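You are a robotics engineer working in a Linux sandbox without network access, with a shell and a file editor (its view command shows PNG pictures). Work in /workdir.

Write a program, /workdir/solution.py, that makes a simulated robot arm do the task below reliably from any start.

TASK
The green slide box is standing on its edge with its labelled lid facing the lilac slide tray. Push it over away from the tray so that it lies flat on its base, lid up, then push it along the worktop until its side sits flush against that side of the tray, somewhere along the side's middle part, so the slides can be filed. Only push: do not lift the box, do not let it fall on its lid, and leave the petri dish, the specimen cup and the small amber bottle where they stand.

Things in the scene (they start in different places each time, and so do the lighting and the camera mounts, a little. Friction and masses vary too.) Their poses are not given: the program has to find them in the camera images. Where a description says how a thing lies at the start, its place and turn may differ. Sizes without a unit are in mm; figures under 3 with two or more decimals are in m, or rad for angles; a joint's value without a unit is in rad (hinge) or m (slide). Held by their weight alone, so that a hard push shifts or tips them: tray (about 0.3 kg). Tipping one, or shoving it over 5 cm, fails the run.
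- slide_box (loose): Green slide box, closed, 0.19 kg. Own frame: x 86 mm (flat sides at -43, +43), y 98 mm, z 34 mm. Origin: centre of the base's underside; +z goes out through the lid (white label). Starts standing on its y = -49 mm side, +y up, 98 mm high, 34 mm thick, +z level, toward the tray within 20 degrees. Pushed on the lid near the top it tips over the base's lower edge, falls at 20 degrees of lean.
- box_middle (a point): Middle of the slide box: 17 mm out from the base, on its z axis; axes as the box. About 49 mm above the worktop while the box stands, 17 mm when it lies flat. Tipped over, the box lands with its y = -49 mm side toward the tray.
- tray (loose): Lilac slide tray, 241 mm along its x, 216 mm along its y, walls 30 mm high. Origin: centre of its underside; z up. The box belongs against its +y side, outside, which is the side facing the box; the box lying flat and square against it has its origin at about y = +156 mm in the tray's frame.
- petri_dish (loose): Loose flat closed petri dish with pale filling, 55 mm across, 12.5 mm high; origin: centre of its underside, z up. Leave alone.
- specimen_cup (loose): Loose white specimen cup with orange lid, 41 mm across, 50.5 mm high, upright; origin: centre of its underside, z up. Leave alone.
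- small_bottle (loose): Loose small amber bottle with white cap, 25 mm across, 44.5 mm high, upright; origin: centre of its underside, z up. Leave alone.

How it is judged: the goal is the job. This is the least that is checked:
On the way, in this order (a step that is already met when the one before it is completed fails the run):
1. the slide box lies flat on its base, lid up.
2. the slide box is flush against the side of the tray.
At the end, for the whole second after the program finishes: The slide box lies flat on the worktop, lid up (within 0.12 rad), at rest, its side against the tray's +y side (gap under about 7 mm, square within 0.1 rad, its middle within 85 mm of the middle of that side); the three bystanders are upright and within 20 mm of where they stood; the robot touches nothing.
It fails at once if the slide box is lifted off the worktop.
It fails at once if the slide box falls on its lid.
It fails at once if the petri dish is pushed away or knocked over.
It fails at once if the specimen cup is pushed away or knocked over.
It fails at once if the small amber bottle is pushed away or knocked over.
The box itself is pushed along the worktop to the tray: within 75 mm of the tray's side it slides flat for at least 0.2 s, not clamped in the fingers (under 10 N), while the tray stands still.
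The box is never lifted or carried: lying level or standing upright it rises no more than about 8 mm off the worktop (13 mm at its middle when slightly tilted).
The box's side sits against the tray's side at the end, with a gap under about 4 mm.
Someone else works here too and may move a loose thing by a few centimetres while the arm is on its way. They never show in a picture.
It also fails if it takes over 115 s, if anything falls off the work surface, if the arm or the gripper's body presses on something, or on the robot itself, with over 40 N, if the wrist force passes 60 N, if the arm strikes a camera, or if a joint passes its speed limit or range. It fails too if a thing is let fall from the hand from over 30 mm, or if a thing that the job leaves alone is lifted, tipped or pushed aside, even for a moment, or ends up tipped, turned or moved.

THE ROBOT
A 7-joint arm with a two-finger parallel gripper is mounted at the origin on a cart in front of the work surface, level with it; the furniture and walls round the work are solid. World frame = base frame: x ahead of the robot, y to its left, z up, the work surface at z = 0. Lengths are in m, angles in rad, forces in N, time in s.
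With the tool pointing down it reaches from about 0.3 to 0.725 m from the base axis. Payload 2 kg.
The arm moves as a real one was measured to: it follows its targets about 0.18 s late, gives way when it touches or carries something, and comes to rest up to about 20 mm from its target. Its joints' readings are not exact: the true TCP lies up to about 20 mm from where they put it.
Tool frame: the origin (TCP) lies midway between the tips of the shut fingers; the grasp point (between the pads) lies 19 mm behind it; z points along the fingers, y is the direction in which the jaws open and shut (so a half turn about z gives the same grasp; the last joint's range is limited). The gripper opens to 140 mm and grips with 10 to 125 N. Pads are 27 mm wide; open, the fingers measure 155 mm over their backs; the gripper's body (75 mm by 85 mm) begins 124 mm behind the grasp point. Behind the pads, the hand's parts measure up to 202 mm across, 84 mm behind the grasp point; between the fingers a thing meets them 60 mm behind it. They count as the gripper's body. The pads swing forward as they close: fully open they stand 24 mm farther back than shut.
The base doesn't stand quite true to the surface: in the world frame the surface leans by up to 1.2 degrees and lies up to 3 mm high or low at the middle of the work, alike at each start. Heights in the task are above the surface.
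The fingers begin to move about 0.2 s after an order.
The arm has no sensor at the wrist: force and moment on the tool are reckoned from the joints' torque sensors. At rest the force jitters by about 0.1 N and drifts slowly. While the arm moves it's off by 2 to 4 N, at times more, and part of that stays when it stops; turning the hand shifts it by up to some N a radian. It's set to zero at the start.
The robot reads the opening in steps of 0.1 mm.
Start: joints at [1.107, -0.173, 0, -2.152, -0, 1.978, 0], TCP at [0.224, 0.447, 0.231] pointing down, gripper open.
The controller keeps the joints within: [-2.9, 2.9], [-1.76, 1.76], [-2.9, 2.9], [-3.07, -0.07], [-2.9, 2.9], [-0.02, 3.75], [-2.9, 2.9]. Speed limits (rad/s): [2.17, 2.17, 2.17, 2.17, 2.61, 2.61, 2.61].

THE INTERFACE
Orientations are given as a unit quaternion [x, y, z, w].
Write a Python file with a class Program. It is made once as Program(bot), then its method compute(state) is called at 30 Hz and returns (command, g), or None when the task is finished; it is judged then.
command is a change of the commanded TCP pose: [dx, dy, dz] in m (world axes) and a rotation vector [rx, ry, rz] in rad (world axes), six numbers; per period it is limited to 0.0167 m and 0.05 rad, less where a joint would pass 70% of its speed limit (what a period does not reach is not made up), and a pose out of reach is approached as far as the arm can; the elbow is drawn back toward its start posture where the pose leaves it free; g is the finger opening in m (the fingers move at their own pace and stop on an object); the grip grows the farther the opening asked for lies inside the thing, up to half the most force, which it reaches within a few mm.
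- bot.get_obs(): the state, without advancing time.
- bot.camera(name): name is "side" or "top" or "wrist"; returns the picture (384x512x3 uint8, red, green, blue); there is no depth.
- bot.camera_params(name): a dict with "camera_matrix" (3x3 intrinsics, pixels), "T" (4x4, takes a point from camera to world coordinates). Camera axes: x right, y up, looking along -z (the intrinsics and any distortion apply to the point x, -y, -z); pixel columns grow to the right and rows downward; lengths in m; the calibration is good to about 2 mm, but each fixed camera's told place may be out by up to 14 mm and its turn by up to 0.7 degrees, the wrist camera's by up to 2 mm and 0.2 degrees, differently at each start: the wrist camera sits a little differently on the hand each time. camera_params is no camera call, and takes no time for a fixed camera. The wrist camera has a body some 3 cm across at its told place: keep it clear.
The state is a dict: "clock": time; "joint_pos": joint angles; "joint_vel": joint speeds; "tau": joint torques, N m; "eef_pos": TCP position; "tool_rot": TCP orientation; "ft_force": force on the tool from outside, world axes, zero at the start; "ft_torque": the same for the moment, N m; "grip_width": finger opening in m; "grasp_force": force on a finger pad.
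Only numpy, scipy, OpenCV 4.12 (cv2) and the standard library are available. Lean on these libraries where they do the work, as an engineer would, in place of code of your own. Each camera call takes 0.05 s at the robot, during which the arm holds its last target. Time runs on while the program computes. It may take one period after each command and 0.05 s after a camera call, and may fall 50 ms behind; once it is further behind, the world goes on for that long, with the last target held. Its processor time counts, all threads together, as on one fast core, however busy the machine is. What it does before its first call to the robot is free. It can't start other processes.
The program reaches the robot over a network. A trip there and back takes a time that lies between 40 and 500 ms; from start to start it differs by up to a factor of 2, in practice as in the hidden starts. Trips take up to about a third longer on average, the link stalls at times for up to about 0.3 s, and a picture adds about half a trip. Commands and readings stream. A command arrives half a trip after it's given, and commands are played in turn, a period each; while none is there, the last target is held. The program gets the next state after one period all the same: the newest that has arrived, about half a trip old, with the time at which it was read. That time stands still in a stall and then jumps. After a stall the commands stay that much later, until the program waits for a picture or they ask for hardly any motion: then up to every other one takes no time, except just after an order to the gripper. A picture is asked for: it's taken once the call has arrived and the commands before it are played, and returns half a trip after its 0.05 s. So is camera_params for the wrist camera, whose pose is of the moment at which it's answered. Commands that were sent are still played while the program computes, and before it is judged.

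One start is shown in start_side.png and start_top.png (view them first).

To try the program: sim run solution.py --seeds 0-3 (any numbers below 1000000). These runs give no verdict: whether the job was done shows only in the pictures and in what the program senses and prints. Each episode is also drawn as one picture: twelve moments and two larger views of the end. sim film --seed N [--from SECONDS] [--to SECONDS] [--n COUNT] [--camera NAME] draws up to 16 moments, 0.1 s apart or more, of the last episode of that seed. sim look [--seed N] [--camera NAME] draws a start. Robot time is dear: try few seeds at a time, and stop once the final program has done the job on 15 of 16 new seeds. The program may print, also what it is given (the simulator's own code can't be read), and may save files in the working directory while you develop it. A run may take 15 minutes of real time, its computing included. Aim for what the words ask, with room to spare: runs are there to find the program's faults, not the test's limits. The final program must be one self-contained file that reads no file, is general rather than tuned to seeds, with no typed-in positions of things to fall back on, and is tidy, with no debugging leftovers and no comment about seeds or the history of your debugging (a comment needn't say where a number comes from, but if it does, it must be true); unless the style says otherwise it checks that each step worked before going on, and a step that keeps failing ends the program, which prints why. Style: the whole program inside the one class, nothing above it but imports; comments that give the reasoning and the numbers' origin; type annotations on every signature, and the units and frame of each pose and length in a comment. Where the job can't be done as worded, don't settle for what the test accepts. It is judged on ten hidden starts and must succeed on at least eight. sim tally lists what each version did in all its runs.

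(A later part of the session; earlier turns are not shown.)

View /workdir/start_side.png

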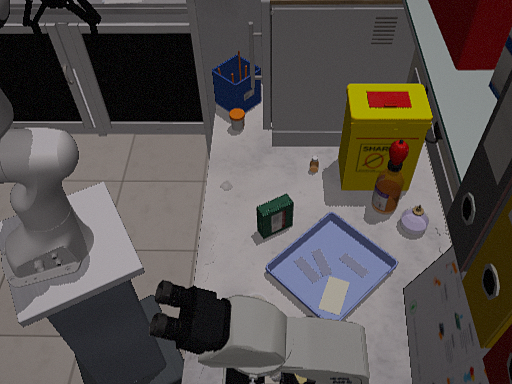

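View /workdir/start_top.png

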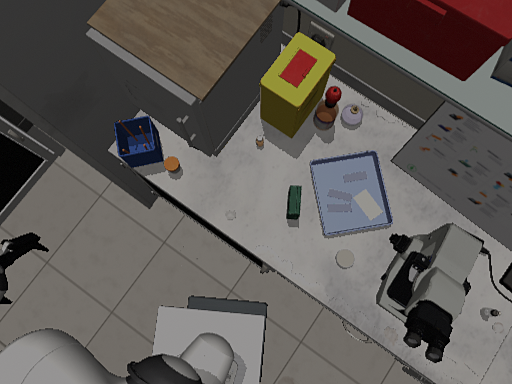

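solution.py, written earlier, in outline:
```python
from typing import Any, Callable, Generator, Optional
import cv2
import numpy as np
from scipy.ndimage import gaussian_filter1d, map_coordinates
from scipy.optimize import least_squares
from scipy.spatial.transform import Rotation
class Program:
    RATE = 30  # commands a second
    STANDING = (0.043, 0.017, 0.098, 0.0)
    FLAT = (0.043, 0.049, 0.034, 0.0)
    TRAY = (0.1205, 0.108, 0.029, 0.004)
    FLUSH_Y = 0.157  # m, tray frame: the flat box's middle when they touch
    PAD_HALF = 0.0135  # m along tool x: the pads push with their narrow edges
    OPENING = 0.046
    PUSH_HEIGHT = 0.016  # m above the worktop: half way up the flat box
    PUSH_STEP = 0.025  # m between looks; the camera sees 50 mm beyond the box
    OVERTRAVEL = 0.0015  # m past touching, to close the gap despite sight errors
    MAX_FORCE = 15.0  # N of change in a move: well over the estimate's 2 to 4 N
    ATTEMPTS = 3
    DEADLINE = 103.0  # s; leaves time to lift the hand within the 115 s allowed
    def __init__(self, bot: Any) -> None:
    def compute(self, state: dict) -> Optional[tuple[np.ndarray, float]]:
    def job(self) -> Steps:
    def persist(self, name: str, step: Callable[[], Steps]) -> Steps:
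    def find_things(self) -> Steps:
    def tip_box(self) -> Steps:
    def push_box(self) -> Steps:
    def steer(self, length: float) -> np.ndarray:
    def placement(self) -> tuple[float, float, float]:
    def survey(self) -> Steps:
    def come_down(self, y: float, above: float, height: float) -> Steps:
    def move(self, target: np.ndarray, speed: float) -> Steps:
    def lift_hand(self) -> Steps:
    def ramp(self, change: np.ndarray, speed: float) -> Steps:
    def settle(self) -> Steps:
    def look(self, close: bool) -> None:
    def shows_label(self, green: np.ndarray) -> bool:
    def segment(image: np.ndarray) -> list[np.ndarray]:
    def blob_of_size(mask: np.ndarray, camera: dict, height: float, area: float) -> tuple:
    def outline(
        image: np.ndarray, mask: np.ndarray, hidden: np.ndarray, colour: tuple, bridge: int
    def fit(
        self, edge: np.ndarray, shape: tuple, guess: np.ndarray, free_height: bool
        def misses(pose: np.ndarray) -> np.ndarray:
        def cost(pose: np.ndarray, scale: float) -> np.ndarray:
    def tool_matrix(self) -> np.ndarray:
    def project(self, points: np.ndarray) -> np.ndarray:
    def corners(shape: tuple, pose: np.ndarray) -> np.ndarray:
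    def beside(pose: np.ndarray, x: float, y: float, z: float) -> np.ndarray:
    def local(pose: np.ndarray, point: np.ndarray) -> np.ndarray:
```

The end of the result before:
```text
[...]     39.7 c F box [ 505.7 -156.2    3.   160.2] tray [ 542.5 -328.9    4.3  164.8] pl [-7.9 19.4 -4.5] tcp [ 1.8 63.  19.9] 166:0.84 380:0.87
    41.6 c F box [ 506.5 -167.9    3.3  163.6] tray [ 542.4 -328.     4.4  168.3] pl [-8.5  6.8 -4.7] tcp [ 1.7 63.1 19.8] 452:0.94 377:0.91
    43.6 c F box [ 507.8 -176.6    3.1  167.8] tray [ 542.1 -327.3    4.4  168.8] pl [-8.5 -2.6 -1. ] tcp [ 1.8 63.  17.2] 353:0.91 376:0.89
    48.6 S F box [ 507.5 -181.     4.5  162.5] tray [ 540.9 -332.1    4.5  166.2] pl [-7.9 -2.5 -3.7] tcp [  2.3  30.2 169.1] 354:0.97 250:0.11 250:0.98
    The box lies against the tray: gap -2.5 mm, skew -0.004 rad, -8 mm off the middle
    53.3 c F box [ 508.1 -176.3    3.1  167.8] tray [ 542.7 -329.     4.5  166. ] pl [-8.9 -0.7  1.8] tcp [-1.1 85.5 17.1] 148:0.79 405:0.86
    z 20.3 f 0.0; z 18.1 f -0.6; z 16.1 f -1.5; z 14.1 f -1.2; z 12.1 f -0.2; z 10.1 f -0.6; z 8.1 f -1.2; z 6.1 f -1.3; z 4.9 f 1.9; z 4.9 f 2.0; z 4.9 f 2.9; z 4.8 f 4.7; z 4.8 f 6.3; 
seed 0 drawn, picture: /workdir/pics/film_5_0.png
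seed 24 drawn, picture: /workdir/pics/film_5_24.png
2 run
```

```bash
cd /workdir; cat > dev/ov.py <<'E'
import pickle,sys,cv2,numpy as np; sys.path.insert(0,'.')
from solution import Program
def mk(r):
    P=Program.__new__(Program);P.camera=r['cam'];return P
def draw(r,sc=1.25):
    P=mk(r);im=r['im'];g,l,b=P.segment(im)[:3]
    v=cv2.resize(cv2.convertScaleAbs(im[...,::-1],alpha=1.3),None,fx=sc,fy=sc)
    for sh,po in((r['shape'],r['box']),(P.TRAY,r['tray'])):
        h=cv2.convexHull(np.int32((P.project(P.corners(sh,po))+.5)*sc*16-8));cv2.polylines(v,[h],True,(0,255,255),1,cv2.LINE_AA,4)
    for e in(P.outline(im,l,b|g,(-.5,-.5,1),5),P.outline(im,g,b,(-.5,1,-.5),35)):
        for q in e: cv2.circle(v,tuple(np.int32((q+.5)*sc)),0,(0,0,255))
    cv2.putText(v,'%.1f'%r['st']['clock'],(5,int(375*sc)),0,.7,(0,255,255));return v
if __name__=='__main__':
    rec,tr=pickle.load(open(f'dev/r_{sys.argv[1]}.pkl','rb'))
    o=[draw(rec[int(i)]) for i in sys.argv[2:]]
    while len(o)%3:o.append(o[0]*0)
    cv2.imwrite('dev/z.png',np.vstack([np.hstack(o[i:i+3]) for i in range(0,len(o),3)]))
E
python3 dev/ov.py 226034 0 1 2 3 7 11 12 14 15
```

View /workdir/dev/z.png

View /workdir/pics/film_5_0.png

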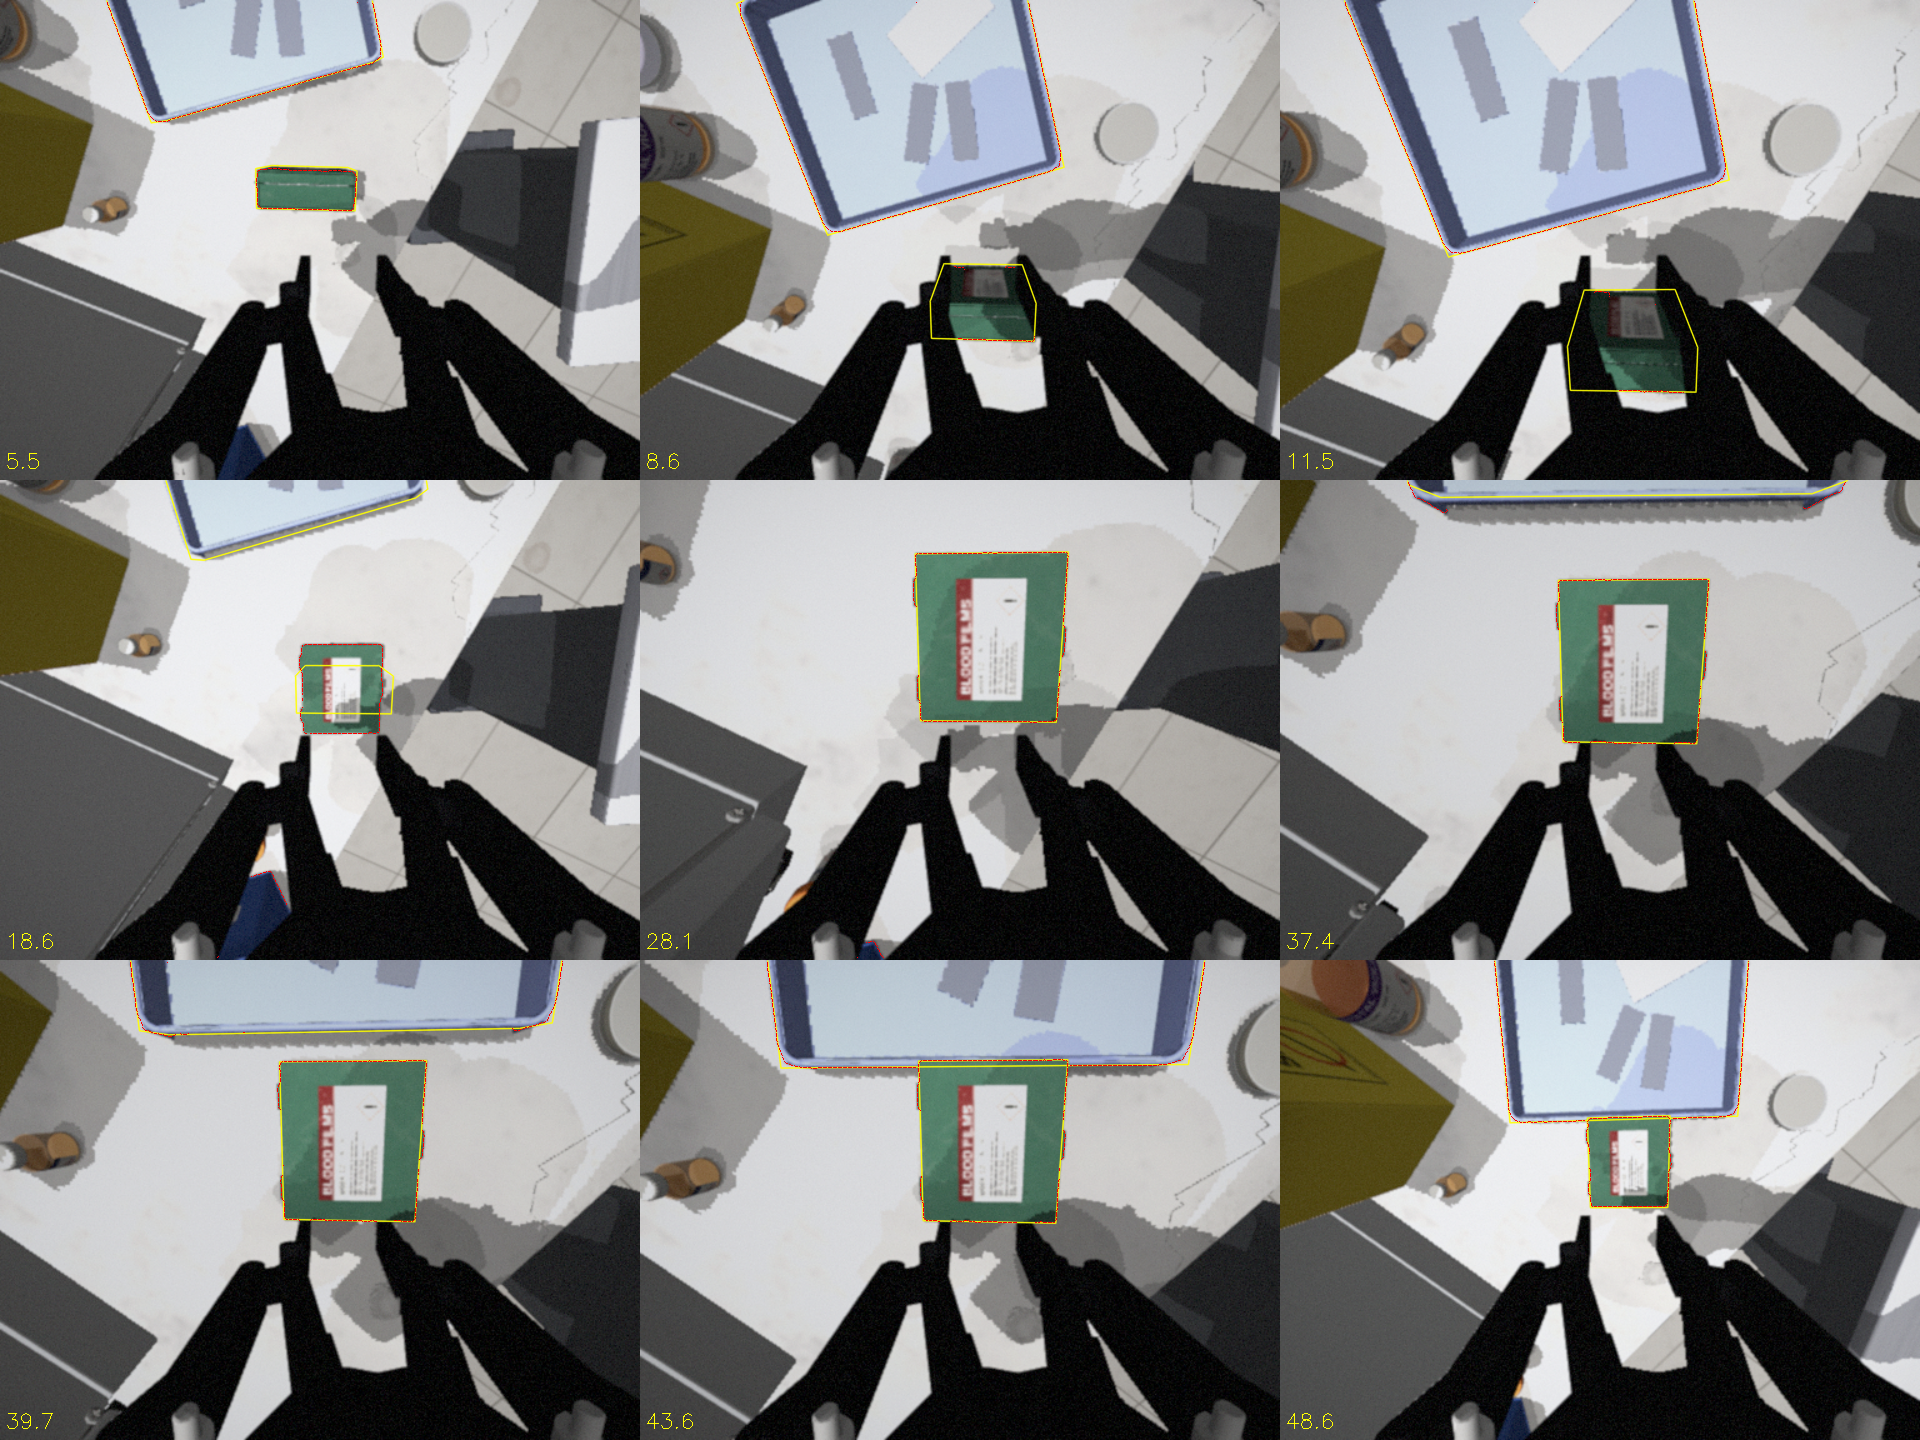

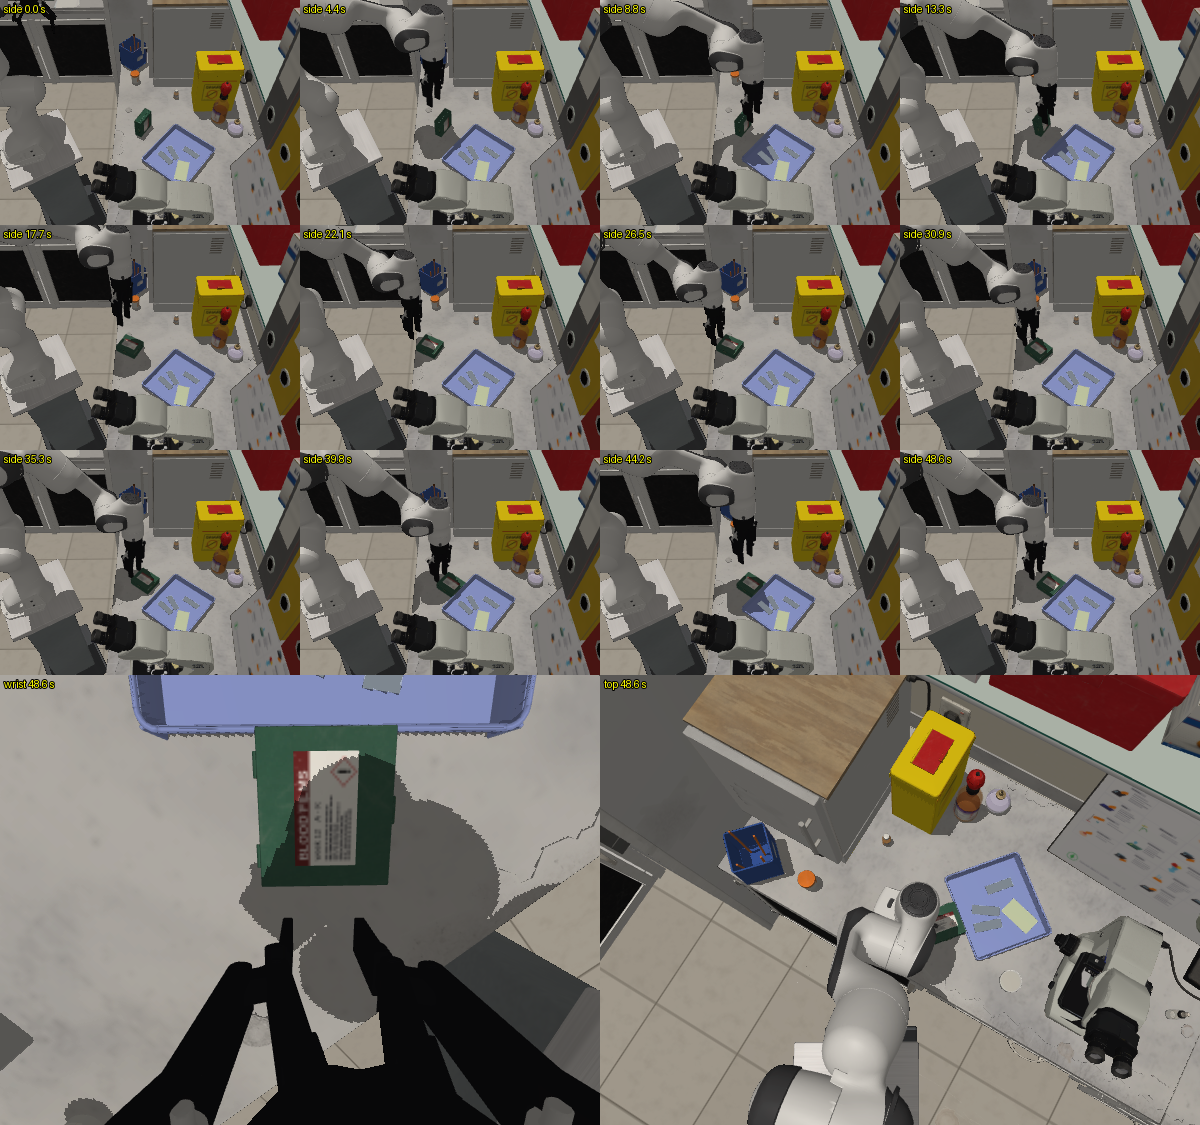

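```bash
cd /workdir; cat > dev/v5.py <<'E'
import sys; sys.path.insert(0,'dev')
from ov import *
rec,tr=pickle.load(open('dev/r_226034.pkl','rb'))
o=[]
for k,x,y in((0,170,110),(2,180,220),(11,90,0),(12,90,0)):
    im=rec[k]['im'];g,l,b=Program.segment(im)
    a=cv2.convertScaleAbs(im[...,::-1],alpha=2)[y:y+75,x:x+150];m=(np.dstack([l,g,b])*255)[y:y+75,x:x+150]
    o.append(cv2.resize(np.hstack([a,m]),None,fx=5,fy=5,interpolation=0))
cv2.imwrite('dev/z.png',np.vstack(o))
f=lambda k,y0,y1,x:print(rec[k]['im'][y0:y1,x:x+8].mean(1).round().astype(int).tolist())
f(0,130,145,215);f(11,8,30,220);f(2,228,280,295)
E
python3 dev/v5.py
```

View /workdir/dev/z.png

```text
[[176, 175, 172], [173, 171, 170], [145, 145, 142], [80, 81, 79], [22, 29, 25], [30, 49, 39], [49, 80, 66], [47, 74, 61], [53, 82, 67], [62, 97, 81], [65, 100, 84], [61, 97, 80], [60, 96, 78], [61, 94, 78], [59, 94, 78]]
[[118, 127, 139], [112, 121, 142], [123, 133, 155], [132, 142, 158], [132, 141, 159], [123, 132, 159], [107, 116, 149], [80, 87, 116], [48, 52, 72], [32, 34, 49], [39, 42, 50], [64, 65, 67], [77, 75, 75], [77, 76, 76], [88, 88, 86], [95, 94, 93], [97, 94, 94], [96, 95, 94], [96, 94, 94], [95, 94, 93], [97, 96, 95], [98, 97, 96]]
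[[65, 66, 64], [64, 63, 63], [62, 62, 60], [63, 62, 61], [64, 64, 63], [50, 53, 50], [26, 30, 28], [12, 22, 17], [15, 25, 19], [25, 32, 29], [44, 49, 46], [51, 53, 50], [50, 52, 50], [48, 49, 46], [50, 50, 47], [51, 52, 50], [55, 56, 54], [57, 60, 56], [59, 60, 57], [59, 60, 58], [61, 63, 60], [64, 64, 61], [65, 65, 63], [64, 64, 63], [62, 61, 59], [60, 61, 58], [61, 60, 60], [60, 60, 59], [60, 60, 59], [58, 57, 57], [58, 56, 56], [60, 60, 58], [60, 59, 58], [58, 57, 56], [56, 56, 54], [56, 56, 56], [58, 57, 56], [57, 56, 55], [53, 53, 52], [57, 56, 56], [64, 63, 61], [68, 68, 67], [49, 52, 50], [29, 36, 32], [13, 24, 18], [20, 29, 24], [15, 27, 21], [14, 23, 20], [17, 29, 22], [12, 25, 18], [17, 26, 21], [22, 36, 30]]
```

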